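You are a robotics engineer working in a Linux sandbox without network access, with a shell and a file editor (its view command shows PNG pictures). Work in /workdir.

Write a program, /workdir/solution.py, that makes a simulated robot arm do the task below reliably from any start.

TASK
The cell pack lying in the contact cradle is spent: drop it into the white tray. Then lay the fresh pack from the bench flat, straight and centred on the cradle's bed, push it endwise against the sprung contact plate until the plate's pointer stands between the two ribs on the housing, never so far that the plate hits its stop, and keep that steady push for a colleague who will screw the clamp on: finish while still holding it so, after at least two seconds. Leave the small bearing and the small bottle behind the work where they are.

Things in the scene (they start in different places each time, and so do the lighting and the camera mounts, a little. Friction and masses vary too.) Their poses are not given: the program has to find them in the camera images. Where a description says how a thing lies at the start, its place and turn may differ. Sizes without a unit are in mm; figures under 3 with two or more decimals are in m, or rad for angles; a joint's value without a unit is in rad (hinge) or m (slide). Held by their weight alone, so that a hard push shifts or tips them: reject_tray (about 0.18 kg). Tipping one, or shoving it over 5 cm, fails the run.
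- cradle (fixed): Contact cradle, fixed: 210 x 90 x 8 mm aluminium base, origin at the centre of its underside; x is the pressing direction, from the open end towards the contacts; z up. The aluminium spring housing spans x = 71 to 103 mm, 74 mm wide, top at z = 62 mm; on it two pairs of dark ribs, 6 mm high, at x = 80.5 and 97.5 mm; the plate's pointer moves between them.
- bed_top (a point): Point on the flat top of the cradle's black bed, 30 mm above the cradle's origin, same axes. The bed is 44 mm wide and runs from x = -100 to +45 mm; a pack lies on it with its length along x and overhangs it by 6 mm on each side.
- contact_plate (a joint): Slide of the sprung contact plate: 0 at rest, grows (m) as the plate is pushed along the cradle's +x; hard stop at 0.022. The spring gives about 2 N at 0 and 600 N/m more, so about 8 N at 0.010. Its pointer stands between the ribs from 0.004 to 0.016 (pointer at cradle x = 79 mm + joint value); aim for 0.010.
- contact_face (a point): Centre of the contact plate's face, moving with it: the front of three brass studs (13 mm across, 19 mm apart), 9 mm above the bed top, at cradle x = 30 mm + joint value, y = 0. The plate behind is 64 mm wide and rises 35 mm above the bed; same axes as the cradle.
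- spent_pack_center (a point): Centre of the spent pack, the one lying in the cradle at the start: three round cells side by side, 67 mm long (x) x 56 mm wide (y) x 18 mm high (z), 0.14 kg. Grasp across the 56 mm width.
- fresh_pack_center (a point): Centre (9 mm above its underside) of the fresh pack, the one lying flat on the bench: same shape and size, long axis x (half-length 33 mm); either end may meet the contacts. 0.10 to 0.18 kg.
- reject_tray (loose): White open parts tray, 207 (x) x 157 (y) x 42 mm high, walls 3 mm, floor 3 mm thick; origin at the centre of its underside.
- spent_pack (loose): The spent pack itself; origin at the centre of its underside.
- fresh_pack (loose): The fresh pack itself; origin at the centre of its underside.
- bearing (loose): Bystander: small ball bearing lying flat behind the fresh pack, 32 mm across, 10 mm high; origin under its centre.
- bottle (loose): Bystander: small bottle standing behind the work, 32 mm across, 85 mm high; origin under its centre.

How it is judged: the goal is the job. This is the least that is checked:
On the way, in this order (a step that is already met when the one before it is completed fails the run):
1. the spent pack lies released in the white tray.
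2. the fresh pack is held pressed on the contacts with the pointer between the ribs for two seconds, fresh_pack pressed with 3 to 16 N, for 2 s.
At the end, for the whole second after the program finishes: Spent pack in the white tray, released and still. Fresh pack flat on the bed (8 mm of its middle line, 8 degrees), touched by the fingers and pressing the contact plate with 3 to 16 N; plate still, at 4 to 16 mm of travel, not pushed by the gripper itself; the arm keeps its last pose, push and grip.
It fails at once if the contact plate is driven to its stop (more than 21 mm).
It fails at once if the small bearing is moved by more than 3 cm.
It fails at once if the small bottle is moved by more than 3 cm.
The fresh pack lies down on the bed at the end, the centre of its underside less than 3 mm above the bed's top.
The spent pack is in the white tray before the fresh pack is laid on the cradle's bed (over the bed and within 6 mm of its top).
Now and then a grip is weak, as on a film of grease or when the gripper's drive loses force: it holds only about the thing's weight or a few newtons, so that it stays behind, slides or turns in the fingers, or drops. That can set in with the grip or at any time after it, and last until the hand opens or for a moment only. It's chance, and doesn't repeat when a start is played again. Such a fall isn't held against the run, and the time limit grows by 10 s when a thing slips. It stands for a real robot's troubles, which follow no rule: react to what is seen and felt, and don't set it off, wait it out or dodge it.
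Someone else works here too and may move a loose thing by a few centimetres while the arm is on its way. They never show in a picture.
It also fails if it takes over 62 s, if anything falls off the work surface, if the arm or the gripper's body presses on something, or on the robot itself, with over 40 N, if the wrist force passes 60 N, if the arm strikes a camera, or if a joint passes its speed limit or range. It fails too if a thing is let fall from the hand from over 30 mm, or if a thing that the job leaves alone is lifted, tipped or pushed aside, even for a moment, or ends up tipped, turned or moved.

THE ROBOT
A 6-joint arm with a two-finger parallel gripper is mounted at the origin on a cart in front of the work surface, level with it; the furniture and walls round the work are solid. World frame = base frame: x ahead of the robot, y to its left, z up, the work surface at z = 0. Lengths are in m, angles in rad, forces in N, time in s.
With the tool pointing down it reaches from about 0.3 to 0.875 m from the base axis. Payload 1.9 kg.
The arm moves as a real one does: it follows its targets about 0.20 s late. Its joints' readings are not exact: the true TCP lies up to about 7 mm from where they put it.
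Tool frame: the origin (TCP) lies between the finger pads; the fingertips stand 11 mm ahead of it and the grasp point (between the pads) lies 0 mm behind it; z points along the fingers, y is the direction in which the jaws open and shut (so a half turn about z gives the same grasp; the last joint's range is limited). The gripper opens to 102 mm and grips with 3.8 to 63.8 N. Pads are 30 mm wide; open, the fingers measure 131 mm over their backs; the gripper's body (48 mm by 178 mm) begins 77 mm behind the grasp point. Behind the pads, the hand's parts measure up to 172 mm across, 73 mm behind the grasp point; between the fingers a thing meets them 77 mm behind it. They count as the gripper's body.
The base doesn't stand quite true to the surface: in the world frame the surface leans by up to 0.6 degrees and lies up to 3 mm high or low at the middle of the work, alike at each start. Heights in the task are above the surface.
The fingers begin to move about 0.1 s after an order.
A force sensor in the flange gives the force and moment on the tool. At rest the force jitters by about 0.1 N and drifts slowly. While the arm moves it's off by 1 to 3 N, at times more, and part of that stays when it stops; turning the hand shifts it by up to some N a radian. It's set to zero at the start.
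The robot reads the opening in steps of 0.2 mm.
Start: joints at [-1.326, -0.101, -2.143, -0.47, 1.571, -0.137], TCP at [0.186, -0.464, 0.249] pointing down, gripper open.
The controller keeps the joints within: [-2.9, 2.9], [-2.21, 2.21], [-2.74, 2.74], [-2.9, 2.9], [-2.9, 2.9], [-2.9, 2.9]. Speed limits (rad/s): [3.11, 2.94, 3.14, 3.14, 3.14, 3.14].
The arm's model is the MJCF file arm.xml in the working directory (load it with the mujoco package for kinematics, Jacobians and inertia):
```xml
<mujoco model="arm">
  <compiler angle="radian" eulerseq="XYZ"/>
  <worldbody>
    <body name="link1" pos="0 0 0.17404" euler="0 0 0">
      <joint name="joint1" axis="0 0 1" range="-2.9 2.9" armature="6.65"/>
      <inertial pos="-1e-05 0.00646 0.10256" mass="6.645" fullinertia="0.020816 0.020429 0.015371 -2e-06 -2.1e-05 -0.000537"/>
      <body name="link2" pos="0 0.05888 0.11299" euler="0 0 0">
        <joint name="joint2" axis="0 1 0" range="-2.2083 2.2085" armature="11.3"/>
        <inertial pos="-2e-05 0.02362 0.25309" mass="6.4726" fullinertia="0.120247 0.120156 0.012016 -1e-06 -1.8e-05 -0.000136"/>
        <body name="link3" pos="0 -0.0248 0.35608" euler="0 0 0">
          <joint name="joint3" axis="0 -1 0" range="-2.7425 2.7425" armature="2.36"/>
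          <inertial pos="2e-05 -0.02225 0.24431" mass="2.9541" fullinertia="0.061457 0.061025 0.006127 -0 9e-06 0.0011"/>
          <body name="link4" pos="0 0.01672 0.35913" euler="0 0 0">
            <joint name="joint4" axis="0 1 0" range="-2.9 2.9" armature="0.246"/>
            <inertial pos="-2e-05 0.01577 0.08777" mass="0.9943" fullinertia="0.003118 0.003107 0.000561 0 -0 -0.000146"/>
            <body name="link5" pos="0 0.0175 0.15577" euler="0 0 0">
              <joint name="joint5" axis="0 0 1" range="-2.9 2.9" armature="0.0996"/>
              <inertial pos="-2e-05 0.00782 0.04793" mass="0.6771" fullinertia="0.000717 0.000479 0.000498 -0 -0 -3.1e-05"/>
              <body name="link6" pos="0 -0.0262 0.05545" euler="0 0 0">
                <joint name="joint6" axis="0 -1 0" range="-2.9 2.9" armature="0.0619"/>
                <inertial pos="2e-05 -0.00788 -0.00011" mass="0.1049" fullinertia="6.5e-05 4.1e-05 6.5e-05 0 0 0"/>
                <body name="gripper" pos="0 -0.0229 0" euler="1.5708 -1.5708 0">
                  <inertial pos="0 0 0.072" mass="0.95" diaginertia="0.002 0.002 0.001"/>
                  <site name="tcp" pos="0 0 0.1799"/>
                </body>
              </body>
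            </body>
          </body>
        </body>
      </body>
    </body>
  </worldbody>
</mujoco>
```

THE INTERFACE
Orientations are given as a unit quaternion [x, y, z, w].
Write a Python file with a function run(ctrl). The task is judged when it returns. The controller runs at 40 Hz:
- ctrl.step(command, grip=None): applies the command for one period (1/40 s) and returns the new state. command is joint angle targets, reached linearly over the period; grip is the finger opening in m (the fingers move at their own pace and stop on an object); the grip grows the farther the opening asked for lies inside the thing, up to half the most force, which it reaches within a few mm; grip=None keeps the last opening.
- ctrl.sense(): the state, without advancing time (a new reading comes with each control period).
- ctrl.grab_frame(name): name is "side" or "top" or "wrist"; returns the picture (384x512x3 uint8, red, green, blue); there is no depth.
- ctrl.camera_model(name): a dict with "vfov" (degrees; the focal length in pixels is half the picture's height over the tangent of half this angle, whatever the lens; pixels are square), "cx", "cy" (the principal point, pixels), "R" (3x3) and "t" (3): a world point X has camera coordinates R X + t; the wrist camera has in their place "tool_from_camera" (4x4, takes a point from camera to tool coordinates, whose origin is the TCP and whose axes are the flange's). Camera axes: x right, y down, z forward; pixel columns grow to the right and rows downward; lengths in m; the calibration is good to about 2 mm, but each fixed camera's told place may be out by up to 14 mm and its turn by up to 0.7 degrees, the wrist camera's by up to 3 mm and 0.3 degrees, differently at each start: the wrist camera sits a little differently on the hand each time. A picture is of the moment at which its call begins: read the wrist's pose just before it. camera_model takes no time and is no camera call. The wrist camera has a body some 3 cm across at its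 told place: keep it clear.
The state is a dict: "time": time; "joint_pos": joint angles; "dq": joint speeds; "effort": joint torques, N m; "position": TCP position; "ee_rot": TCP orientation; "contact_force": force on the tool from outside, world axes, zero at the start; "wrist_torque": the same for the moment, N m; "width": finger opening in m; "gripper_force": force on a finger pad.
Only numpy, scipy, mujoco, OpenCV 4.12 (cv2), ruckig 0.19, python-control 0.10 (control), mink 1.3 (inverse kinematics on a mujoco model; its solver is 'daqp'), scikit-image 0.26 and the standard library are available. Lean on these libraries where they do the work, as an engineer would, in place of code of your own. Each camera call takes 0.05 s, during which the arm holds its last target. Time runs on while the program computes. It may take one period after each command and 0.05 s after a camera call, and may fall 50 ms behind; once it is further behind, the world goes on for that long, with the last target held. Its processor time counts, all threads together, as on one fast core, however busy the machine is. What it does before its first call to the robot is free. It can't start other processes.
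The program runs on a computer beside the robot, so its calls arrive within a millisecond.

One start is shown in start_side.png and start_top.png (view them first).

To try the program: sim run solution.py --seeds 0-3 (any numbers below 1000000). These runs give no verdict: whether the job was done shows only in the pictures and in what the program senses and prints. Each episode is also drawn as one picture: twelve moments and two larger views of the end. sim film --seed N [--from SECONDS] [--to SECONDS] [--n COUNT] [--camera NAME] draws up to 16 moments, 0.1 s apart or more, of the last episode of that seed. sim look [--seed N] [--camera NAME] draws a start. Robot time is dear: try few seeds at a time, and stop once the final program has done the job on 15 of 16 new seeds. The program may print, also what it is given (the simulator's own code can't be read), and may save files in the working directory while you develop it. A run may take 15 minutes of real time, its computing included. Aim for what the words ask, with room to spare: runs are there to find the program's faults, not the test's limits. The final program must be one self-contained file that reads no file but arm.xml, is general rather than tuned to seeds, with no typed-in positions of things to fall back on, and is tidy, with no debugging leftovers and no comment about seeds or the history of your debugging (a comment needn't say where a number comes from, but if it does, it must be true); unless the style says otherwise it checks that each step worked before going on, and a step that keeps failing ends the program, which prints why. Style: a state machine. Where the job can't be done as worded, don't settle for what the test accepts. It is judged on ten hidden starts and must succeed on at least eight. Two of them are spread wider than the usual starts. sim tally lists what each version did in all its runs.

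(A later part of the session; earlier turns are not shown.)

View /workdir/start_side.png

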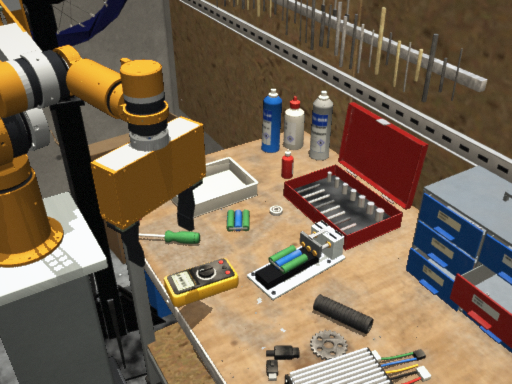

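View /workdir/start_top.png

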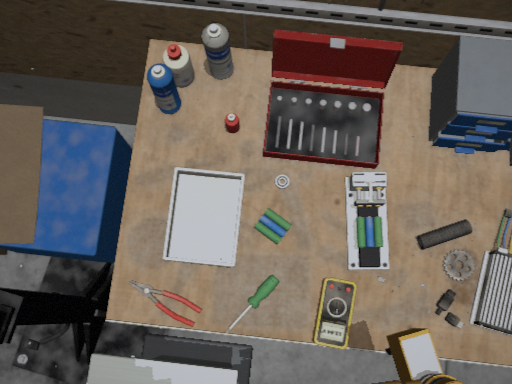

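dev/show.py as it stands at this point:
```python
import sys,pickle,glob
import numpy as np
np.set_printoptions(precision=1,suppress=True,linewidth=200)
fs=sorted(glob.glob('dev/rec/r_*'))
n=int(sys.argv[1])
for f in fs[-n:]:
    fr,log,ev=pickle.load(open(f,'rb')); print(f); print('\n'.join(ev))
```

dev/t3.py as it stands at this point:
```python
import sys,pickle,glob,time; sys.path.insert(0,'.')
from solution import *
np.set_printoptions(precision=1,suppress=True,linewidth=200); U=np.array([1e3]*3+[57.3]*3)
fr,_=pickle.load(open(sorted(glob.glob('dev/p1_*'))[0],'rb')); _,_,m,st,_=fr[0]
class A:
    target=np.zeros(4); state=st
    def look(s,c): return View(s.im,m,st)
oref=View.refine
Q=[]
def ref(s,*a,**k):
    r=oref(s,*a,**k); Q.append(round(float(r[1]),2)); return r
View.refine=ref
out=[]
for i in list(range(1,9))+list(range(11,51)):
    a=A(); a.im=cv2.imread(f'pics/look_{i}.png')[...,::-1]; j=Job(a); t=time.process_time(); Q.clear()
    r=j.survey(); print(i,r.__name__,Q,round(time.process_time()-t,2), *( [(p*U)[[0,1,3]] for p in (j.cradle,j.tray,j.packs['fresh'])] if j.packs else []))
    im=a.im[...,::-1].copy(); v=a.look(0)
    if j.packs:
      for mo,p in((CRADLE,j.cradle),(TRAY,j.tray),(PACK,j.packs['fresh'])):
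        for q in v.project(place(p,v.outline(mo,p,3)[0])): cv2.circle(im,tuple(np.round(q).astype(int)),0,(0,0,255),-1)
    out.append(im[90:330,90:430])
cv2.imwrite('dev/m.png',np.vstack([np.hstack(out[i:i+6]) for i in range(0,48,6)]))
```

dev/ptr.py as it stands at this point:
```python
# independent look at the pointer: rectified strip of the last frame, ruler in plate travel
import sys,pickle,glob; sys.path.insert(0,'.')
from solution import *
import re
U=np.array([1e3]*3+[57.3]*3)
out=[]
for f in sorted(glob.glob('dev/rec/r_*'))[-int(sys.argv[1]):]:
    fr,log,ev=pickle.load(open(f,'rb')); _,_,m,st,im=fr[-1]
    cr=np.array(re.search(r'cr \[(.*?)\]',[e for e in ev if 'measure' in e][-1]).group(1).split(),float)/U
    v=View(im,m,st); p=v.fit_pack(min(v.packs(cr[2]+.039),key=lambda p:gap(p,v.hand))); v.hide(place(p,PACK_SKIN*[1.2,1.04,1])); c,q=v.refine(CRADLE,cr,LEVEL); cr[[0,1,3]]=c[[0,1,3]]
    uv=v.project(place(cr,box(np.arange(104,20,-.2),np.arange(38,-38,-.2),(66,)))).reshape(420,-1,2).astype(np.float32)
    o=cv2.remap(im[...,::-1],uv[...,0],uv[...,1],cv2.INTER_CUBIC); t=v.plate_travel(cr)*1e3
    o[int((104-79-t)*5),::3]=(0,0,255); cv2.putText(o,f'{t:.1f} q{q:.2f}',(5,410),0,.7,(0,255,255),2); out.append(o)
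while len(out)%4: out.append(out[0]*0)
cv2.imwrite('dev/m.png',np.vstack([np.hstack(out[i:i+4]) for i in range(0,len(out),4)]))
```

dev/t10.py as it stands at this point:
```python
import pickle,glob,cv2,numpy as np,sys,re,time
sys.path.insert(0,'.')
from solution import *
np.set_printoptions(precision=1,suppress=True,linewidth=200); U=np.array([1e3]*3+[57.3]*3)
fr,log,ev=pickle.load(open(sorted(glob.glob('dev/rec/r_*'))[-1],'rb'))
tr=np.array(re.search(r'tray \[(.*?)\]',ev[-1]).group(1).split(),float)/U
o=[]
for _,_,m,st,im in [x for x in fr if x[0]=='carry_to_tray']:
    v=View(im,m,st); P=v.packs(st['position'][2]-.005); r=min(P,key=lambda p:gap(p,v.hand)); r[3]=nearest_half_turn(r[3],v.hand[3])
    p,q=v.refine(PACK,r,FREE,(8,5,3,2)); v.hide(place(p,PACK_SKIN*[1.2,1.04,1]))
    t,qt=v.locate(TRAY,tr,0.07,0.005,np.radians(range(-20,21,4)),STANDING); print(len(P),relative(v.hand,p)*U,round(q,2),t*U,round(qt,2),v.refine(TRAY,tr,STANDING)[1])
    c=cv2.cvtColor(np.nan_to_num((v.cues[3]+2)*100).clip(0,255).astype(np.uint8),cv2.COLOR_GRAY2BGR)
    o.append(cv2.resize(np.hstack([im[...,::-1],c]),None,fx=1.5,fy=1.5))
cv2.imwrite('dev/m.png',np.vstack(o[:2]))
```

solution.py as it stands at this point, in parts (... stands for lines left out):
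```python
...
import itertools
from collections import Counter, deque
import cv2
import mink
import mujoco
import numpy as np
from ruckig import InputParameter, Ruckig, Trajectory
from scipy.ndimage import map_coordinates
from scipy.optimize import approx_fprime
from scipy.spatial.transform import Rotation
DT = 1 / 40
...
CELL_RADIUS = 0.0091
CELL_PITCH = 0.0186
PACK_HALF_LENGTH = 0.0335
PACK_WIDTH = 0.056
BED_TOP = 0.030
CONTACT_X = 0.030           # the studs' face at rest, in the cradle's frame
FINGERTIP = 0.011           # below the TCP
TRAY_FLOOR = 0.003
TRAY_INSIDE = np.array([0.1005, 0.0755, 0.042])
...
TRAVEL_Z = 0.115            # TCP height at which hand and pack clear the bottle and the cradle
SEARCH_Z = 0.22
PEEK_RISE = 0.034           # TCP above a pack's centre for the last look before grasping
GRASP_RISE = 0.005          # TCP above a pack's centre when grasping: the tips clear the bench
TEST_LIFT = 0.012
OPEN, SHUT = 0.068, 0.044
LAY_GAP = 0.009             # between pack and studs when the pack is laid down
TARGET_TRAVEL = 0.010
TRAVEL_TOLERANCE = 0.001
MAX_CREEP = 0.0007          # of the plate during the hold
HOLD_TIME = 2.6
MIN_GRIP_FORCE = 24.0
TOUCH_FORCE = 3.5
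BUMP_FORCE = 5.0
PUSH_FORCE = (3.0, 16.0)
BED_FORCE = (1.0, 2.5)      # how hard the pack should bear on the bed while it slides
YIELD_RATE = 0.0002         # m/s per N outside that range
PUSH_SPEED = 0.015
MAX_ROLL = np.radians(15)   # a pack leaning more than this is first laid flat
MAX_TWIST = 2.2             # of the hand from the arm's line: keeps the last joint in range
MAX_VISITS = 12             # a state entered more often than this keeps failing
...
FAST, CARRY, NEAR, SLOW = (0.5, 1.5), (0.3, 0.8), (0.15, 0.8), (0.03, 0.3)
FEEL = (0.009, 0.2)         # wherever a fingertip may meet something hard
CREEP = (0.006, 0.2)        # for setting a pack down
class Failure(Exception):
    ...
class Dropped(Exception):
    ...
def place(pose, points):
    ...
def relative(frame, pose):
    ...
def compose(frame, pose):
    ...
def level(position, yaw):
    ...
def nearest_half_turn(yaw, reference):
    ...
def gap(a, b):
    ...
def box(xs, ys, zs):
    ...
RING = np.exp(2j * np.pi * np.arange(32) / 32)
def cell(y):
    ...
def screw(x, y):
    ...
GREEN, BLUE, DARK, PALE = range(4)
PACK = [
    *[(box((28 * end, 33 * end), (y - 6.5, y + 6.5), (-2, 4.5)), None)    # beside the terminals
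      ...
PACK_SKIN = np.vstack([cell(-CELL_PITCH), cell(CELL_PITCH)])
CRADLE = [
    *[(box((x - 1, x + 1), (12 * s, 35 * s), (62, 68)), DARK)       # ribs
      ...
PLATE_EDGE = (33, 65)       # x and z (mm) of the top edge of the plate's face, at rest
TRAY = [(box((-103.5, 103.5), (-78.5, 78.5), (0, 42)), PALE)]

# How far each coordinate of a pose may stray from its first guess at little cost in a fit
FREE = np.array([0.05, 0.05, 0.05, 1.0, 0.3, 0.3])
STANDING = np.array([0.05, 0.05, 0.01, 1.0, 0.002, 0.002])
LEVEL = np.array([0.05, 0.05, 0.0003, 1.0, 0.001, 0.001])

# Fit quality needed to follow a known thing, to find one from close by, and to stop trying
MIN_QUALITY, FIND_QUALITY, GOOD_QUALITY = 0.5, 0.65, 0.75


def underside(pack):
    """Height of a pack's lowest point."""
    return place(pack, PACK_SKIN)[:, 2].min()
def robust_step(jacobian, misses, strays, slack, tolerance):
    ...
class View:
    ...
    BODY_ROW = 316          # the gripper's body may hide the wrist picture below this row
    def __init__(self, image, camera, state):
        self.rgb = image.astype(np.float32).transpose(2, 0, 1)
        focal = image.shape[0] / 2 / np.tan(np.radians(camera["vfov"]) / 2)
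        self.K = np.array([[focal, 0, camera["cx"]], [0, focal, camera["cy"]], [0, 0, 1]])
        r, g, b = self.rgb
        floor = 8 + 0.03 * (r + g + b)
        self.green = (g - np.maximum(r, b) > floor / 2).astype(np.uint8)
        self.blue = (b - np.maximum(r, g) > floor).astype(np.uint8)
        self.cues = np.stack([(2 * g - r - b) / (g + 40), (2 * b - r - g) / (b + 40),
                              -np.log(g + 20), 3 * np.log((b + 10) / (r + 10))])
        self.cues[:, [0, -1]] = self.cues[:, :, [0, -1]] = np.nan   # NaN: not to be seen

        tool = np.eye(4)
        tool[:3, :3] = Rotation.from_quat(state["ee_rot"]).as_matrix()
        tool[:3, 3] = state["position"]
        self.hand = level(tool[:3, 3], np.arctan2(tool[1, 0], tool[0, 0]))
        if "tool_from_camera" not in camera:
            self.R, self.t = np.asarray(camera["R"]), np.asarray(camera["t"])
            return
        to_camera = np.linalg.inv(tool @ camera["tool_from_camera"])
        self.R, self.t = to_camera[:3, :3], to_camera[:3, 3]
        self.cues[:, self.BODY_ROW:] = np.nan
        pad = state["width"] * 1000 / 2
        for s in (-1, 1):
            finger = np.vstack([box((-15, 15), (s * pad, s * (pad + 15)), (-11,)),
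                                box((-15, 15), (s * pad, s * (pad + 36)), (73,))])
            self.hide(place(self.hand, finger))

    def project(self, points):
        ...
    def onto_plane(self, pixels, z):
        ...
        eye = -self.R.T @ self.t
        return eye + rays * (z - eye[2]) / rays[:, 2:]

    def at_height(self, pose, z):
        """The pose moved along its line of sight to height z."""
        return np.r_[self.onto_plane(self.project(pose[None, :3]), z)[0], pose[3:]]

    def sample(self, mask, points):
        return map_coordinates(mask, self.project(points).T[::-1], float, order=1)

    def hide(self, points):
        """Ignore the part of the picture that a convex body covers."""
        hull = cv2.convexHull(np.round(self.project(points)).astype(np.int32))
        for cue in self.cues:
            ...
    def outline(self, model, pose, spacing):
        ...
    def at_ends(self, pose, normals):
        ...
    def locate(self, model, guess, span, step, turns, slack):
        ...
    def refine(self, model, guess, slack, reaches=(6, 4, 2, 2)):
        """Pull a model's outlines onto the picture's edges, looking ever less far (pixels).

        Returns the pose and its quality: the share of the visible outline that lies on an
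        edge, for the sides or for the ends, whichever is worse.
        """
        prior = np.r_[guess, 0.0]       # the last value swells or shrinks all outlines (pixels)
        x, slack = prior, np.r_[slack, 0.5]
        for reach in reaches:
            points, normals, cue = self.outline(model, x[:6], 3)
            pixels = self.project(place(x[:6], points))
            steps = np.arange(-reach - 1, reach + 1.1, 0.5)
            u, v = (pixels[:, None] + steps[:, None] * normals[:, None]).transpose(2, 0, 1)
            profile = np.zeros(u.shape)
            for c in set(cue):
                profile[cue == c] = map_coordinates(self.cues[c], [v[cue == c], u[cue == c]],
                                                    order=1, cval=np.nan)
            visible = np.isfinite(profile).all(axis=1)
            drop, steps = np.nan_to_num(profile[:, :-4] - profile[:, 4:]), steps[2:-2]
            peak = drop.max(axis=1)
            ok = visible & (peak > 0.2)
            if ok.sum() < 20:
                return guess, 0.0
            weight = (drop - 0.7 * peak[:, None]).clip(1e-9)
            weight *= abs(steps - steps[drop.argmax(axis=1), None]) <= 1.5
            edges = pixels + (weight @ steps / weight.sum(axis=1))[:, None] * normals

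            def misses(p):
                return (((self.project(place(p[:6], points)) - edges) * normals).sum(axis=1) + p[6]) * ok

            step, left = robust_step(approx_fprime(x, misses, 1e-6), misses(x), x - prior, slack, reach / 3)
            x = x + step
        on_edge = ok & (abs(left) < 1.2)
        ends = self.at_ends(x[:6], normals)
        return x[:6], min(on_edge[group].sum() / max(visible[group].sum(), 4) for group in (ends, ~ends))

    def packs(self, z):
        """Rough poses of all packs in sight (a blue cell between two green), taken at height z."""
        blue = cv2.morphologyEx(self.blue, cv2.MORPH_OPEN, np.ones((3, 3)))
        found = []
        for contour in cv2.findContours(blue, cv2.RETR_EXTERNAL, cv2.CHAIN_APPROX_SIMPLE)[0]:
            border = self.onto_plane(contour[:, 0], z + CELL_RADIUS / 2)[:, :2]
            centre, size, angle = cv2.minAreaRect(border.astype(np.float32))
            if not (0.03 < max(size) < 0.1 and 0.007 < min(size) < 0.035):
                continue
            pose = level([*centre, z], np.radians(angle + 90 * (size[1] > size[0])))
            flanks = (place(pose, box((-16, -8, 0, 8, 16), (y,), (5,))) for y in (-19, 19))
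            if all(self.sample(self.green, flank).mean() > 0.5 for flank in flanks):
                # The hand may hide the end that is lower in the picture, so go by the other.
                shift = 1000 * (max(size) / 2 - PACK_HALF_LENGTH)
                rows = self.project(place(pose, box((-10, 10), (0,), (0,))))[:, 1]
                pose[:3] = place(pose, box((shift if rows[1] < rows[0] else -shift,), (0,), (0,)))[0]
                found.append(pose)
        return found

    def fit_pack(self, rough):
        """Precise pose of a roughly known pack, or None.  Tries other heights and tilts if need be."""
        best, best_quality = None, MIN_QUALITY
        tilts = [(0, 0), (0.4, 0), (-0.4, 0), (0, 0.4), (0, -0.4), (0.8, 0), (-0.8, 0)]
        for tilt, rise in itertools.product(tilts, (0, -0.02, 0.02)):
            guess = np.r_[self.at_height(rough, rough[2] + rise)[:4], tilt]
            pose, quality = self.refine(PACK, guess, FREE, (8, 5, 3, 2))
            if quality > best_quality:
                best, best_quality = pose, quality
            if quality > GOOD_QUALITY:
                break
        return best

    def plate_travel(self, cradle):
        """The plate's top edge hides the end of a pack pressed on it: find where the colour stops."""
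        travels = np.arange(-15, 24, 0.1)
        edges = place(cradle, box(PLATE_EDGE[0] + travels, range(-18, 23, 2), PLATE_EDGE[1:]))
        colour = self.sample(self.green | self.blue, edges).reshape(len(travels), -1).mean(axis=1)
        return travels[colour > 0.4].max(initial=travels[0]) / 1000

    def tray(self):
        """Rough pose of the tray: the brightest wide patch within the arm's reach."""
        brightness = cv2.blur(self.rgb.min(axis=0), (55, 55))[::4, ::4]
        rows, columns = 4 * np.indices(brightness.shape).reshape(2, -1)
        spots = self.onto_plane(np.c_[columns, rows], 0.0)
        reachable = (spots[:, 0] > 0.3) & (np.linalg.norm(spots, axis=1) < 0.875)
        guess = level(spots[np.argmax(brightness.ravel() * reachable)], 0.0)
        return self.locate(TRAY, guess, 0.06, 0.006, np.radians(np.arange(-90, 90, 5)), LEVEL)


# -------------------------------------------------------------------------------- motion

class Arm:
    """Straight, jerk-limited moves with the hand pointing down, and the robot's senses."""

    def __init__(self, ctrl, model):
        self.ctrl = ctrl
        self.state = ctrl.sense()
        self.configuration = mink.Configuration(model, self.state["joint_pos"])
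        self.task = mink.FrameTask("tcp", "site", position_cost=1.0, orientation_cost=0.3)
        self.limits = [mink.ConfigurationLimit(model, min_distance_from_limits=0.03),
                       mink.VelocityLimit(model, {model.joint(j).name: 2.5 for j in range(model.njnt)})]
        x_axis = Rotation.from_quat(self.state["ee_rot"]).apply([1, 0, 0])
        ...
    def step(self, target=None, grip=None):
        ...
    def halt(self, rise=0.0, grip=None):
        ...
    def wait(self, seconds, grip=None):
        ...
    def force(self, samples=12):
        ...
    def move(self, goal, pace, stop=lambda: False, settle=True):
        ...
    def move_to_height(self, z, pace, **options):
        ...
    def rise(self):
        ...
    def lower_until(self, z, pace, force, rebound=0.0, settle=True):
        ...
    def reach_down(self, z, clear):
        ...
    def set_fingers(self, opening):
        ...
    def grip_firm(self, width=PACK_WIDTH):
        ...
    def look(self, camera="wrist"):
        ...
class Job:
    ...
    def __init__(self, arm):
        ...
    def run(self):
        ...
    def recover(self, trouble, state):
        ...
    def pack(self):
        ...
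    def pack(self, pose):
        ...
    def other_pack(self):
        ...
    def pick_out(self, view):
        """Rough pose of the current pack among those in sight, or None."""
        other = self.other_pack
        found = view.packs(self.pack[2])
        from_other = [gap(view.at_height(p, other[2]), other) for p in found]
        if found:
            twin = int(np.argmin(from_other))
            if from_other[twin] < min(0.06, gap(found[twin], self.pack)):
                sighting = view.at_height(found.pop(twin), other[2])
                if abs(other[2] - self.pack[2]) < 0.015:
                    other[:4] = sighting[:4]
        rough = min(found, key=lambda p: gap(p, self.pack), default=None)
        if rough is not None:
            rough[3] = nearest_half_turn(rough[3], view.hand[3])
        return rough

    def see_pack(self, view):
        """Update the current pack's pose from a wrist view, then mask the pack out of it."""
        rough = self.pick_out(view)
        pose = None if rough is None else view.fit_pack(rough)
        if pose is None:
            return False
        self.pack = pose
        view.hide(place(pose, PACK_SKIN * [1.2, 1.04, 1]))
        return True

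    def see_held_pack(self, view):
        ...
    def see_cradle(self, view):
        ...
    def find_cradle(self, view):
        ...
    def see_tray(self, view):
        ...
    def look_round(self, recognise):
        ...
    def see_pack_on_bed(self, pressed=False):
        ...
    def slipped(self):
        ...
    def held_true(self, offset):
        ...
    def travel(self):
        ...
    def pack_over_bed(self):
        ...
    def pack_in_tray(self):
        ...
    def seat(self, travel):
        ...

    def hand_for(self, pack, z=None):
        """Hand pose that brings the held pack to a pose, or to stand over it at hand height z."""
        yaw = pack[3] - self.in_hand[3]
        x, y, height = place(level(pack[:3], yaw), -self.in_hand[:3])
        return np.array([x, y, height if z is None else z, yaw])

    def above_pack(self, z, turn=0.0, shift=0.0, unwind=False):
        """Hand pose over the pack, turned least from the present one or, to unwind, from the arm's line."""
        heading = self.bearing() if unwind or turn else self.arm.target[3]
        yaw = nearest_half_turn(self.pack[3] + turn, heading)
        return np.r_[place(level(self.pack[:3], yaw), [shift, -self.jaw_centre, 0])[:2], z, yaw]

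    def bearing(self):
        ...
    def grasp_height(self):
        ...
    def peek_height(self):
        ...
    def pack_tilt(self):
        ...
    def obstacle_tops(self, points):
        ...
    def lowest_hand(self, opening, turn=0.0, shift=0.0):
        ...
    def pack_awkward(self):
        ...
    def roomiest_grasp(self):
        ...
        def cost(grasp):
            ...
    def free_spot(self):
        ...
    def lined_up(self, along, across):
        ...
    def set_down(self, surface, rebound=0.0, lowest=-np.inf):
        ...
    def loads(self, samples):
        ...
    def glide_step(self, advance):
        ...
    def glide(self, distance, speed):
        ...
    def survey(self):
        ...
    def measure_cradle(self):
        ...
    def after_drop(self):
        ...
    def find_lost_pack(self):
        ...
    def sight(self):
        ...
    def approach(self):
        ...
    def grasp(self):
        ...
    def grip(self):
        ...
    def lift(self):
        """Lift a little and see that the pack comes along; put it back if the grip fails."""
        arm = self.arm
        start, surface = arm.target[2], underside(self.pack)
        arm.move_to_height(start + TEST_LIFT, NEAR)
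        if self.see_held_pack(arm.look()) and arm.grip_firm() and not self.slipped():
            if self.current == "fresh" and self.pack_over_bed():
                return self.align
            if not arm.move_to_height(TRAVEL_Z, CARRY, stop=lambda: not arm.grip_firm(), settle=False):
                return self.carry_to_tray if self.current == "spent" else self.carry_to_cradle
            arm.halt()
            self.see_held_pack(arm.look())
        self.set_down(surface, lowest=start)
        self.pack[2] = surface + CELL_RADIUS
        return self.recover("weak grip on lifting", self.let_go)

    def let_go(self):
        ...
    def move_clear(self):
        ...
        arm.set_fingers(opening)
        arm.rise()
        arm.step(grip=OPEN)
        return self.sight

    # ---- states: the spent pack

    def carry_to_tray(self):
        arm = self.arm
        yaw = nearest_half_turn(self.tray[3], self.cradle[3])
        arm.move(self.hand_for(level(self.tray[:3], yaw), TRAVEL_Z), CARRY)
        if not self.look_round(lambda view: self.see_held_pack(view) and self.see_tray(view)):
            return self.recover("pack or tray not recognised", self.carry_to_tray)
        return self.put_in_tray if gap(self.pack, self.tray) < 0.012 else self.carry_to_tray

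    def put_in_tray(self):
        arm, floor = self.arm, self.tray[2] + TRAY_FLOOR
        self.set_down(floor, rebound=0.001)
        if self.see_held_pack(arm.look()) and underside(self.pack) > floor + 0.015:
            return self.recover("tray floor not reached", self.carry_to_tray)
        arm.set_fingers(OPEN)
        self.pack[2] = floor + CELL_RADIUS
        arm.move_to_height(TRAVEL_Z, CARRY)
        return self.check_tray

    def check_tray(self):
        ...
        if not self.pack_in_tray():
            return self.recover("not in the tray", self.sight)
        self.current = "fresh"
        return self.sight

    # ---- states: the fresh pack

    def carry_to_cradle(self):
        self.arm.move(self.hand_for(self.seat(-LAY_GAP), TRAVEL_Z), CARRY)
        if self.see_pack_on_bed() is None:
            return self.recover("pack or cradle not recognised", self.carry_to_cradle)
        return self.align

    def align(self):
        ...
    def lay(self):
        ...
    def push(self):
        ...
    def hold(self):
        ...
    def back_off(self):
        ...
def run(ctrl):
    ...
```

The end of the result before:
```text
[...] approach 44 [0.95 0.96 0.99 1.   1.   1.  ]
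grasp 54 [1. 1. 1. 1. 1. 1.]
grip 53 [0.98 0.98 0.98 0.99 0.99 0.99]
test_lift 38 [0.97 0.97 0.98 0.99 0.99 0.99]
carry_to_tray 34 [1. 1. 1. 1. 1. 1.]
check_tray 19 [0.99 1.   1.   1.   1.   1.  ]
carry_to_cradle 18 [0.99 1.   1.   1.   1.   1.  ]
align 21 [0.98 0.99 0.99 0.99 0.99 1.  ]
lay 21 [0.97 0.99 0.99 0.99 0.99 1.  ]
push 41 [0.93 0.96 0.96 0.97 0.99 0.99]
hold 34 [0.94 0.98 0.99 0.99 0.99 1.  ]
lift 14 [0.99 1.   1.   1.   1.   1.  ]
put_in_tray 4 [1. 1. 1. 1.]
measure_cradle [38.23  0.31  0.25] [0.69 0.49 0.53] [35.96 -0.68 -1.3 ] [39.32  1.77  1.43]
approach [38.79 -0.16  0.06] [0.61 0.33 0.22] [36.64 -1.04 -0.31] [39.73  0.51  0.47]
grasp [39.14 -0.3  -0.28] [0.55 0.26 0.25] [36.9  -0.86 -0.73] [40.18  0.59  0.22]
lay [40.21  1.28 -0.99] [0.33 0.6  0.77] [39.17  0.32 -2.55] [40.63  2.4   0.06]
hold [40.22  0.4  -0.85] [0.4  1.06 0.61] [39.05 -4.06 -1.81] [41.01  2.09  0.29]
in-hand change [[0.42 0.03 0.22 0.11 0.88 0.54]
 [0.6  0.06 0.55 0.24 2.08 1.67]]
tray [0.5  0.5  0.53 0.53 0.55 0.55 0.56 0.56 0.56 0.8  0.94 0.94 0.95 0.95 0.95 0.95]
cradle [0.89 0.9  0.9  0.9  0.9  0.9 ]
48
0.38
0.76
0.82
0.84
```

```bash
cd /workdir; python dev/t10.py; grep "^48" dev/c.txt; python - <<'E'
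import pickle,glob,sys
sys.path.insert(0,'.')
from solution import *
rng=np.random.default_rng(1)
for f in sorted(glob.glob('dev/rec/r_*')):
    fr,log,ev=pickle.load(open(f,'rb'))
    for tag,n,m,st,im in fr:
        if tag=='carry_to_tray':
            v=View(im,m,st); p=v.fit_pack(min(v.packs(st['position'][2]-.005),key=lambda p:gap(p,v.hand))); v.hide(place(p,PACK_SKIN*[1.2,1.04,1]))
            q=[round(v.locate(TRAY,level([*st['position'][:2],.003],v.hand[3])+rng.uniform(-1,1,6)*[.015,.015,.003,.05,0,0],0.07,0.005,np.radians(range(-20,21,4)),STANDING)[1],2) for _ in range(3)]
            if min(q)<.9: print(f,st['position'].round(3),q)
E
```

```text
1 [ 0.6 -1.5 -4.  -0.2  0.  -0.1] 1.0 [ 503.  -356.1    3.     1.6   -0.     0. ] 0.95 0.9494949494949495
1 [ 0.6 -1.5 -4.  -0.1  0.2  0.1] 1.0 [ 503.  -356.     3.1    1.6   -0.     0. ] 0.96 0.9565217391304348
1 [ 0.6 -1.5 -3.8 -0.2  0.5  0.6] 1.0 [ 503.2 -355.9    3.1    1.6   -0.     0. ] 0.95 0.95
1 [ 0.6 -1.5 -4.  -0.1  0.   0.2] 1.0 [ 503.  -356.1    3.1    1.6   -0.    -0. ] 0.96 0.956989247311828
48 measure_cradle [0.88, 0.1, 0.14, 0.07, 0.16, 0.14, 0.14, 0.7, 0.4, 0.46, 0.44, 0.16, 0.38] 0.77 [492.  -22.    3.1] [ 534.6 -373.4   -1.8] [ 567.9 -172.7  154.8]
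dev/rec/r_1799224567719.pkl [0.571 0.024 0.115] [np.float64(0.56), np.float64(0.93), np.float64(0.57)]
dev/rec/r_1799224567719.pkl [0.571 0.025 0.115] [np.float64(0.96), np.float64(0.56), np.float64(0.56)]
dev/rec/r_1799224567719.pkl [0.571 0.025 0.115] [np.float64(0.55), np.float64(0.96), np.float64(0.55)]
dev/rec/r_1799224567719.pkl [0.571 0.025 0.115] [np.float64(0.53), np.float64(0.54), np.float64(0.53)]
dev/rec/r_1799224896865.pkl [0.571 0.024 0.115] [np.float64(0.5), np.float64(0.5), np.float64(0.5)]
```

```bash
cd /workdir; sim run solution.py --seeds 2000-2003 | grep -v drawn; sim run solution.py --seeds 2004-2007 | grep -v drawn
```

```text
seed 2000: stopped at 62.00 s: out of time (62.0 s, 1.88 s of it while the program computed)
  peaks (forces smoothed over 0.04 s; joint_speed as a share of its limit): {'wrist_N': 5.44, 'joint_speed': 0.39}; upsets: ['reject_tray was moved 18 mm at 9.2 s']
  printed:
    16.9 s, spent pack: not seen in the tray -> find_lost_pack
    22.6 s, spent pack: not where it was -> find_lost_pack
    28.5 s, spent pack: not where it was -> find_lost_pack
    34.3 s, spent pack: not where it was -> find_lost_pack
    40.2 s, spent pack: not where it was -> find_lost_pack
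    46.0 s, spent pack: not where it was -> find_lost_pack
    51.9 s, spent pack: not where it was -> find_lost_pack
    57.7 s, spent pack: not where it was -> find_lost_pack
seed 2001: ran (32.77 s, 0.95 s of it while the program computed)
  peaks (forces smoothed over 0.04 s; joint_speed as a share of its limit): {'wrist_N': 10.87, 'joint_speed': 0.28}
  printed:
    Done at 31.4 s: plate at 9.6 mm, push 7.2 N, pack 0.0 mm and -0.0 degrees off the middle line.
seed 2002: ran (36.96 s, 0.96 s of it while the program computed)
  peaks (forces smoothed over 0.04 s; joint_speed as a share of its limit): {'wrist_N': 11.19, 'joint_speed': 0.34}
  printed:
    26.0 s, fresh pack: not lying true on the bed -> let_go
    Done at 35.6 s: plate at 9.3 mm, push 9.4 N, pack -0.3 mm and 0.1 degrees off the middle line.
seed 2003: ran (32.56 s, 0.93 s of it while the program computed)
  peaks (forces smoothed over 0.04 s; joint_speed as a share of its limit): {'wrist_N': 10.37, 'joint_speed': 0.32}
  printed:
    Done at 31.2 s: plate at 9.2 mm, push 9.2 N, pack -0.2 mm and -0.1 degrees off the middle line.
4 run
seed 2004: ran (33.91 s, 1.03 s of it while the program computed)
  peaks (forces smoothed over 0.04 s; joint_speed as a share of its limit): {'wrist_N': 10.31, 'joint_speed': 0.54}; upsets: ['reject_tray was moved 35 mm at 8.9 s']
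  printed:
    Done at 32.6 s: plate at 9.8 mm, push 8.4 N, pack 1.0 mm and -0.0 degrees off the middle line.
seed 2005: ran (34.63 s, 1.05 s of it while the program computed)
  peaks (forces smoothed over 0.04 s; joint_speed as a share of its limit): {'wrist_N': 12.1, 'joint_speed': 0.62}; upsets: ['reject_tray was moved 27 mm at 9.4 s']
  printed:
    Done at 33.3 s: plate at 9.3 mm, push 9.6 N, pack 0.8 mm and 0.1 degrees off the middle line.
seed 2006: ran (34.08 s, 2.93 s of it while the program computed)
  peaks (forces smoothed over 0.04 s; joint_speed as a share of its limit): {'wrist_N': 2.13, 'joint_speed': 0.38}; upsets: ['reject_tray was moved 24 mm at 9.9 s']
  printed:
    Stopped: carry_to_tray keeps failing (none)
seed 2007: ran (35.15 s, 1.15 s of it while the program computed)
  peaks (forces smoothed over 0.04 s; joint_speed as a share of its limit): {'wrist_N': 9.85, 'joint_speed': 0.66}; upsets: ['reject_tray was moved 34 mm at 9.2 s']
  printed:
    Done at 33.8 s: plate at 9.8 mm, push 7.7 N, pack 0.6 mm and 0.0 degrees off the middle line.
4 run
```

```bash
cd /workdir; cat > dev/fD.py <<'E'
_n=[0]
def _FAULT(job,name,rec):
    _n[0]+=name=='carry_to_tray'
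    if name=='find_lost_pack' or job.current=='fresh' or _n[0]>3: raise Failure('test over')
E
python dev/mk.py dev/fD.py >/dev/null; sim run dev/run.py --seeds 2000 | grep -v drawn; sim run dev/run.py --seeds 2006 | grep -v drawn; python dev/show.py 2 | grep -E "pkl|_tray" | sed 's/hand.*tray/tray/'; python - <<'E'
import pickle,glob,cv2,numpy as np,sys
sys.path.insert(0,'.')
from solution import *
fs=sorted(glob.glob('dev/rec/r_*'))
a=pickle.load(open(fs[-2],'rb'))[0]; b=pickle.load(open(fs[-1],'rb'))[0]
def mask(f):
    v=View(f[4],f[2],f[3]); im=f[4][...,::-1].copy(); im[v.blue>0]=(255,0,0); im[v.green>0]=(0,255,0); return im
def pale(f):
    v=View(f[4],f[2],f[3]); return cv2.cvtColor(np.nan_to_num((v.cues[3]+2)*100).clip(0,255).astype(np.uint8),cv2.COLOR_GRAY2BGR)
c=[f for f in b if f[0]=='carry_to_tray']; print(len(c))
cv2.imwrite('dev/m.png',np.vstack([np.hstack([a[-1][4][...,::-1],mask(a[-1]),pale(a[-1])]),np.hstack([x[4][...,::-1] for x in c[:3]]),np.hstack([pale(x) for x in c[:3]])]))
E
```

View /workdir/dev/m.png

```text
seed 2000: ran (30.52 s, 3.73 s of it while the program computed)
  peaks (forces smoothed over 0.04 s; joint_speed as a share of its limit): {'wrist_N': 5.66, 'joint_speed': 0.29}; upsets: ['reject_tray was moved 18 mm at 21.4 s']
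  printed:
    9.8 s, spent pack: weak grip on lifting -> let_go
    13.9 s, spent pack: weak grip on lifting -> let_go
    17.9 s, spent pack: weak grip on lifting -> let_go
    29.2 s, spent pack: not seen in the tray -> find_lost_pack
    Stopped: test over
    /workdir/dev/rec/r_1799225373135.pkl
1 run
seed 2006: ran (15.41 s, 1.26 s of it while the program computed)
  peaks (forces smoothed over 0.04 s; joint_speed as a share of its limit): {'wrist_N': 2.13, 'joint_speed': 0.38}; upsets: ['reject_tray was moved 24 mm at 9.9 s']
  printed:
    Stopped: test over
    /workdir/dev/rec/r_1799225389266.pkl
1 run
dev/rec/r_1799225373135.pkl
22.9 carry_to_tray pack [477.5  18.1 110.7  -1.8   0.3  -0.6] tray [494.4  17.9   3.   -1.8  -0.1   0. ]
23.9 carry_to_tray pack [493.9  17.9 110.5  -1.8  -0.7  -0.8] tray [494.4  17.9   2.8  -1.8  -0.1   0. ]
29.2 put_in_tray pack [494.9  17.8  14.9  -1.8  -0.1  -0.7] hand [-0.  -0.7 -4.1 -0.1 -0.1 -0.7] w 68.0 gf 0
29.2 check_tray pack [494.9  17.8  14.9  -1.8  -0.1  -0.7] tray [494.4  17.9   2.8  -1.8  -0.1   0. ]
dev/rec/r_1799225389266.pkl
11.2 carry_to_tray pack [ 499.1 -390.3  112.    -1.3   -0.1    0. ] tray [ 512.5 -374.7    4.    -1.9   -0.     0. ]
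12.1 carry_to_tray pack [ 512.2 -375.   111.5   -1.8   -0.4   -0. ] tray [ 499.2 -374.3    4.    -1.7   -0.     0. ]
13.9 carry_to_tray pack [ 528.6 -375.1  140.8   -1.7   -0.5   -0.3] tray [ 501.7 -374.1    4.    -1.7   -0.     0. ]
4
```

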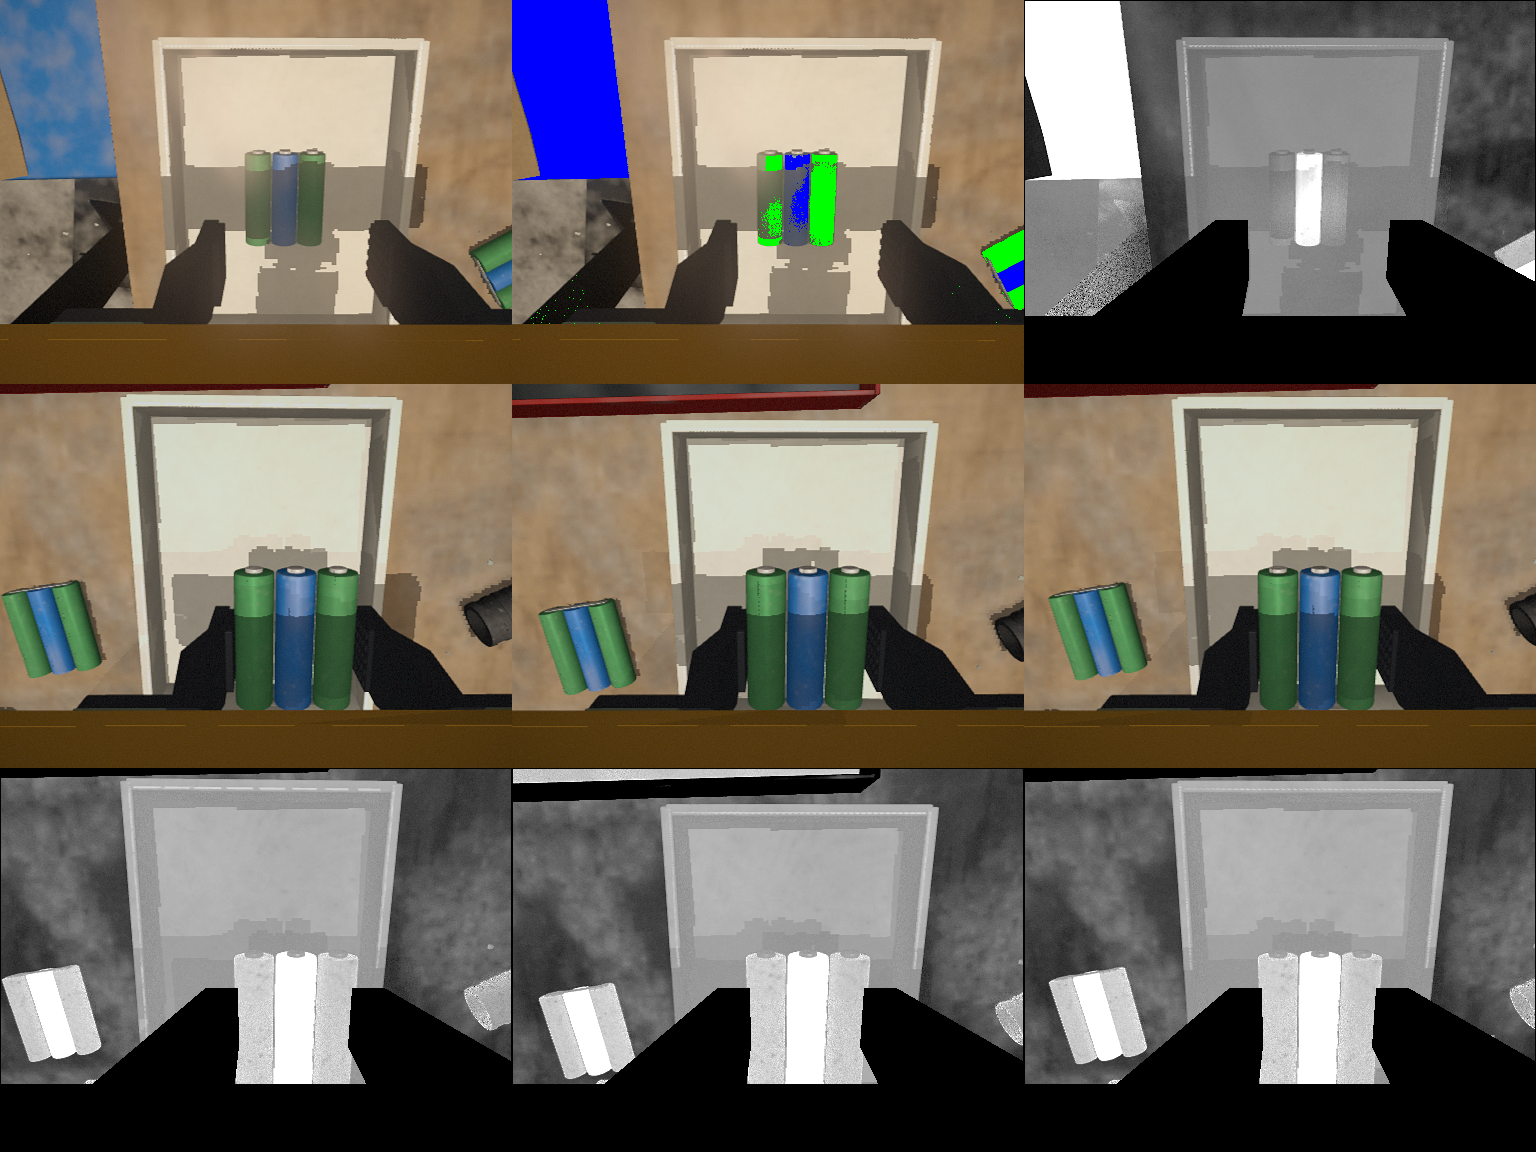

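```bash
cd /workdir; cp solution.py dev/v8.py; python - <<'E'
s=open('solution.py').read()
def rep(a,b):
    global s
    assert s.count(a)==1,(s.count(a),a); s=s.replace(a,b)
def between(a,b,new):
    global s
    i=s.index(a); j=s.index(b,i); s=s[:i]+new+s[j:]
between("        floor = 8 + 0.03","        self.cues[:, [0, -1]]",'''        self.green, self.blue = (2 * g - r - b) / (g + 40), (2 * b - r - g) / (b + 40)
        pale = 3 * np.log((b + 10) / (r + 10))
        bench = np.percentile(pale[:self.BODY_ROW:4, ::4], 22)      # what is redder counts as bench
        self.cues = np.stack([self.green, self.blue, -np.log(g + 20), np.maximum(pale, bench)])
''')
rep("    def sample(self, mask, points):\n        return map_coordinates(mask, self.project(points).T[::-1], float, order=1)",
    "    def sample(self, channel, points):\n        return map_coordinates(channel, self.project(points).T[::-1], order=1)")
rep("ok = visible & (peak > 0.2)","ok = visible & (peak > MIN_CONTRAST)")
rep("# Fit quality needed","MIN_CONTRAST = 0.12         # of a cue across an edge\n\n# Fit quality needed")
between("    def packs(self","    def tray(self)",'''    def packs(self, z):
        """Rough poses of all packs in sight (a blue cell between two green), taken at height z.

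        Ever paler blues are tried, since tinted light or a smudged lens washes the colours out.
        """
        blue, found = cv2.blur(self.blue, (3, 3)), []
        for threshold in (0.35, 0.2, 0.05, -0.1):
            mask = cv2.morphologyEx((blue > threshold).astype(np.uint8), cv2.MORPH_OPEN, np.ones((3, 3)))
            for contour in cv2.findContours(mask, cv2.RETR_LIST, cv2.CHAIN_APPROX_SIMPLE)[0]:
                pose = self.pack_round(contour[:, 0], z) if cv2.contourArea(contour) > 60 else None
                if pose is not None and all(gap(pose, known) > 0.03 for known in found):
                    found.append(pose)
        return found

    def pack_round(self, contour, z):
        """The pose of the pack whose middle cell has this contour, or None if it is no such thing."""
        border = self.onto_plane(contour, z + CELL_RADIUS / 2)[:, :2]
        centre, size, angle = cv2.minAreaRect(border.astype(np.float32))
        if not (0.038 < max(size) < 0.1 and 0.009 < min(size) < 0.03):
            return None
        pose = level([*centre, z], np.radians(angle + 90 * (size[1] > size[0])))
        cells = place(pose, box((-16, -8, 0, 8, 16), (-19, 0, 19), (5,)))
        green, blue = (np.median(self.sample(c, cells).reshape(-1, 3), axis=0) for c in (self.green, self.blue))
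        if min(green[[0, 2]]) < max(green[1] + 0.15, 0.12) or blue[1] < max(blue[[0, 2]]) + 0.25:
            return None
        # The hand may hide the end that is lower in the picture, so go by the other.
        rows = self.project(place(pose, box((-10, 10), (0,), (0,))))[:, 1]
        pose[:3] = place(pose, [np.sign(rows[0] - rows[1]) * (max(size) / 2 - PACK_HALF_LENGTH), 0, 0])
        return pose

    def pack_fits(self, rough):
        """Fits of a roughly known pack: as it is, then shifted, then at other heights and tilts."""
        reaches = (8, 5, 3, 2)
        yield self.refine(PACK, rough, FREE, reaches)
        yield self.locate(PACK, rough, 0.03, 0.002, np.radians([-8, -4, 0, 4, 8]), FREE)
        tilts = [(0, 0), (0.4, 0), (-0.4, 0), (0, 0.4), (0, -0.4), (0.8, 0), (-0.8, 0)]
        for tilt, rise in itertools.product(tilts, (-0.02, 0.02, 0)):
            yield self.refine(PACK, np.r_[self.at_height(rough, rough[2] + rise)[:4], tilt], FREE, reaches)

    def fit_pack(self, rough, needed=MIN_QUALITY):
        """Precise pose of a roughly known pack, or None."""
        best = None
        for pose, quality in self.pack_fits(rough):
            if quality > needed:
                best, needed = pose, quality
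            if quality > GOOD_QUALITY:
                break
        return best

    def plate_travel(self, cradle):
        """The plate's top edge hides the end of a pack pressed on it: find where the colour stops."""
        travels = np.arange(-15, 24, 0.1)
        edges = place(cradle, box(PLATE_EDGE[0] + travels, range(-18, 23), PLATE_EDGE[1:]))
        colour = self.sample(np.maximum(self.green, self.blue), edges).reshape(len(travels), -1).mean(axis=1)
        return travels[4 + np.argmax(colour[:-8] - colour[8:])] / 1000

''')
rep('''        pose = None if rough is None else view.fit_pack(rough)
        if pose is None:
            return False
''','''        if rough is not None:
            pose = view.fit_pack(rough)
        else:
            expected = self.pack.copy()
            expected[3] = nearest_half_turn(expected[3], view.hand[3])
            pose = view.fit_pack(expected, FIND_QUALITY)
        if pose is None or np.linalg.norm(pose[:3] - self.other_pack[:3]) < 0.012:
            return False
''')
between("    def carry_to_tray","        self.set_down(floor",'''    def carry_to_tray(self):
        """Stop a little beyond the tray's middle, from where its far wall is well in sight."""
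        self.arm.move(self.over_tray(0.02), CARRY)
        if not self.look_round(lambda view: self.see_held_pack(view) and self.see_tray(view)):
            return self.recover("pack or tray not recognised", self.carry_to_tray)
        return self.put_in_tray

    def put_in_tray(self):
        arm, floor = self.arm, self.tray[2] + TRAY_FLOOR
        arm.move(self.over_tray(0.0), CARRY)
        view = arm.look()
        if not self.see_held_pack(view) or (self.see_tray(view) and gap(self.pack, self.tray) > 0.02):
            return self.recover("not over the tray's middle", self.carry_to_tray)
''')
rep('''    def above_pack(self''','''    def over_tray(self, ahead):
        middle = level(self.tray[:3], nearest_half_turn(self.tray[3], self.cradle[3]))
        return self.hand_for(level(place(middle, [ahead, 0, 0]), middle[3]), TRAVEL_Z)

    def above_pack(self''')
open('solution.py','w').write(s)
E
cat > dev/haze.py <<'E'
import cv2,numpy as np
def haze(im,rng,c,strength,sig):
    y,x=np.mgrid[:384,:512]; a=strength*np.exp(-((x-c[0])**2+(y-c[1])**2)/(2*sig**2))[...,None]
    f=im.astype(np.float32); tint=np.array([[1.06,1,.88],[.94,1,1.06],[1,1,1]])[rng.integers(3)]
    veil=0.5*cv2.GaussianBlur(f,(0,0),25)+0.5*np.array([200,180,160])
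    f=(f*(1-a)+0*f)+a*veil
    return (f*tint+rng.normal(0,1.2,f.shape)).clip(0,255).astype(np.uint8)
E
cat > dev/t13.py <<'E'
import pickle,glob,cv2,numpy as np,sys,re,importlib,time,collections
sys.path[:0]=['.','dev']
from haze import haze
S=importlib.import_module(sys.argv[1]); globals().update(vars(S)); K=float(sys.argv[2])
np.set_printoptions(precision=2,suppress=True,linewidth=200); U=np.array([1e3]*3+[57.3]*3)
rng=np.random.default_rng(0); R=collections.defaultdict(list); ims=[]
class A: target=np.zeros(4)
for f in sorted(glob.glob('dev/rec/r_*'))[2:]:
    fr,log,ev=pickle.load(open(f,'rb'))
    cr=np.array(re.search(r'cr \[(.*?)\]',[e for e in ev if 'measure' in e][-1]).group(1).split(),float)/U
    seen=collections.Counter()
    for tag,n,m,st,im in fr:
        seen[tag]+=1
        if n!='wrist' or seen[tag]>1 or tag not in('measure_cradle','sight','approach','grip','carry_to_tray','check_tray','carry_to_cradle','lay','hold'): continue
        v=View(im,m,st); held=.05<st['width']<.06; on=gap(st['position'],cr)<.045
        z=st['position'][2]-.005 if held else cr[2]+(.039 if on else .012)
        P=v.packs(z)
        if not P: print('none',f,tag); continue
        r=min(P,key=lambda p:gap(p,v.hand)); r[3]=nearest_half_turn(r[3],v.hand[3]); ref=v.fit_pack(r)
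        if ref is None: print('nofit',f,tag); continue
        c=v.project(ref[None,:3])[0]+rng.uniform(-50,50,2)-[0,20]
        hz=haze(im,rng,c,K,rng.uniform(30,80)) if K else im; w=View(hz,m,st); ims.append(hz[...,::-1])
        j=Job(A()); j.cradle=cr.copy(); j.packs={'spent':ref*[1,1,1,1,0,0]+rng.uniform(-1,1,6)*[.004,.004,.002,.03,0,0],'fresh':np.zeros(6)}
        t=time.process_time(); ok=j.see_pack(w); t=time.process_time()-t
        e=abs(j.pack-ref)*U; R[tag].append([ok,*(e if ok else e*0),t])
        if not ok: continue
        if tag in('lay','hold','carry_to_cradle'):
            okc=j.see_cradle(w); R['cradle'].append([okc,*abs(j.cradle-cr)*U,0])
            if tag=='hold': R['plate'].append([1,abs(w.plate_travel(j.cradle)-v.plate_travel(cr))*1e3,0,0,0,0,0,0])
        if tag=='measure_cradle':
            c_,q=w.locate(CRADLE,cr*[1,1,0,1,0,0]+rng.uniform(-1,1,6)*[.03,.03,0,.03,0,0],0.042,0.003,np.radians(range(-4,5,2)),STANDING); R['findcr'].append([q>.65,*abs(c_-cr)*U,0])
        if tag in('carry_to_tray','check_tray'):
            tr=np.array(re.search(r'tray \[(.*?)\]',[e for e in ev if '_tray' in e and 'tray [' in e][-1]).group(1).split(),float)/U
            j.tray=level([*st['position'][:2],.003],v.hand[3])+rng.uniform(-1,1,6)*[.015,.015,.003,.05,0,0]; okt=j.see_tray(w); R['tray'].append([okt,*abs(j.tray-tr)*U*okt,0])
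for k,a in R.items(): a=np.array(a,float); print(k.ljust(16),f'{int(a[:,0].sum())}/{len(a)}','max err',a[:,1:7].max(0),'t',a[:,7].max().round(2))
if K>.4: cv2.imwrite('dev/o.png',np.vstack([np.hstack(ims[i:i+3]) for i in(3,30)]))
E
export OMP_NUM_THREADS=1; (for k in 0 0.35 0.55; do python dev/t13.py solution $k > dev/h$k.txt & done; python dev/t3.py > dev/c.txt; wait); tail -n 20 dev/h0.txt dev/h0.35.txt dev/h0.55.txt; grep -c measure_cradle dev/c.txt;  python - <<'E'
import pickle,glob
a=pickle.load(open(sorted(glob.glob('/workdir/dev/rec/r_*'))[-2],'rb'))[0][-1][4]
print(a[190,[255,285,312]],a[160,[255,285,312]],a[190,225],a[240,240])
E
```

View /workdir/dev/o.png

```text
==> dev/h0.txt <==
measure_cradle   23/23 max err [0.03 0.01 0.04 0.02 0.16 0.06] t 0.01
findcr           23/23 max err [0.18 0.09 2.18 0.07 0.95 0.72] t 0.0
sight            23/23 max err [0.02 0.   0.01 0.   0.08 0.01] t 0.01
approach         23/23 max err [0.03 0.   0.01 0.01 0.09 0.02] t 0.01
grip             23/23 max err [0.1  0.01 0.06 0.04 0.57 0.15] t 0.01
carry_to_tray    22/22 max err [0.01 0.   0.04 0.01 0.05 0.1 ] t 0.06
tray             40/42 max err [10.71  0.58  0.44  0.1   0.29  0.1 ] t 0.0
check_tray       20/20 max err [0.01 0.   0.04 0.01 0.02 0.21] t 0.01
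carry_to_cradle  17/17 max err [0.19 0.17 1.24 0.07 0.38 2.  ] t 0.01
cradle           51/51 max err [1.1  1.1  0.   0.09 0.   0.  ] t 0.0
lay              17/17 max err [0.01 0.   0.01 0.01 0.06 0.09] t 0.01
hold             17/17 max err [0.11 0.03 0.31 0.14 1.01 0.44] t 0.01
plate            17/17 max err [0.7 0.  0.  0.  0.  0. ] t 0.0

==> dev/h0.35.txt <==
measure_cradle   23/23 max err [0.17 0.07 0.58 0.05 0.44 0.46] t 0.06
findcr           23/23 max err [0.19 0.09 2.2  0.07 0.95 0.72] t 0.0
sight            23/23 max err [0.17 0.04 0.59 0.04 0.27 0.23] t 0.06
approach         23/23 max err [0.13 0.02 0.28 0.04 0.16 0.13] t 0.06
grip             23/23 max err [0.14 0.04 0.39 0.13 1.11 0.35] t 0.27
carry_to_tray    22/22 max err [0.13 0.02 0.19 0.05 0.45 0.42] t 0.27
tray             40/42 max err [37.68  5.45  0.43  0.11  0.3   0.1 ] t 0.0
check_tray       20/20 max err [0.14 0.05 0.37 0.05 0.26 0.33] t 0.06
carry_to_cradle  17/17 max err [0.17 0.18 1.21 0.07 0.59 2.3 ] t 0.06
cradle           51/51 max err [1.1  1.   0.   0.12 0.   0.  ] t 0.0
lay              17/17 max err [0.11 0.04 0.29 0.06 0.51 0.45] t 0.06
hold             17/17 max err [0.19 0.08 0.59 0.15 1.05 0.62] t 0.06
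plate            17/17 max err [0.7 0.  0.  0.  0.  0. ] t 0.0

==> dev/h0.55.txt <==
measure_cradle   23/23 max err [0.22 0.07 0.62 0.11 0.74 0.51] t 0.07
findcr           23/23 max err [0.19 0.09 2.2  0.07 0.95 0.72] t 0.0
sight            23/23 max err [0.23 0.05 0.66 0.05 0.5  0.28] t 0.07
approach         23/23 max err [0.14 0.03 0.34 0.05 0.24 0.15] t 0.07
grip             23/23 max err [0.22 0.06 0.46 0.14 1.24 0.79] t 0.28
carry_to_tray    22/22 max err [0.1  0.03 0.2  0.04 0.33 0.4 ] t 0.29
tray             40/42 max err [37.68  5.45  0.44  0.11  0.3   0.1 ] t 0.0
check_tray       20/20 max err [0.24 0.07 0.85 0.06 0.84 0.57] t 0.25
carry_to_cradle  17/17 max err [0.27 0.18 1.15 0.06 0.73 1.81] t 0.06
cradle           51/51 max err [1.1  1.   0.   0.12 0.   0.  ] t 0.0
lay              17/17 max err [0.16 0.06 0.46 0.08 0.69 0.73] t 0.06
hold             17/17 max err [0.18 0.07 0.74 0.16 0.93 0.77] t 0.06
plate            17/17 max err [0.7 0.  0.  0.  0.  0. ] t 0.0
48
[[109 110  89]
 [ 81  90 107]
 [ 74  91  63]] [[148 162 119]
 [142 153 179]
 [123 164 107]] [145 132 113] [223 209 185]
```

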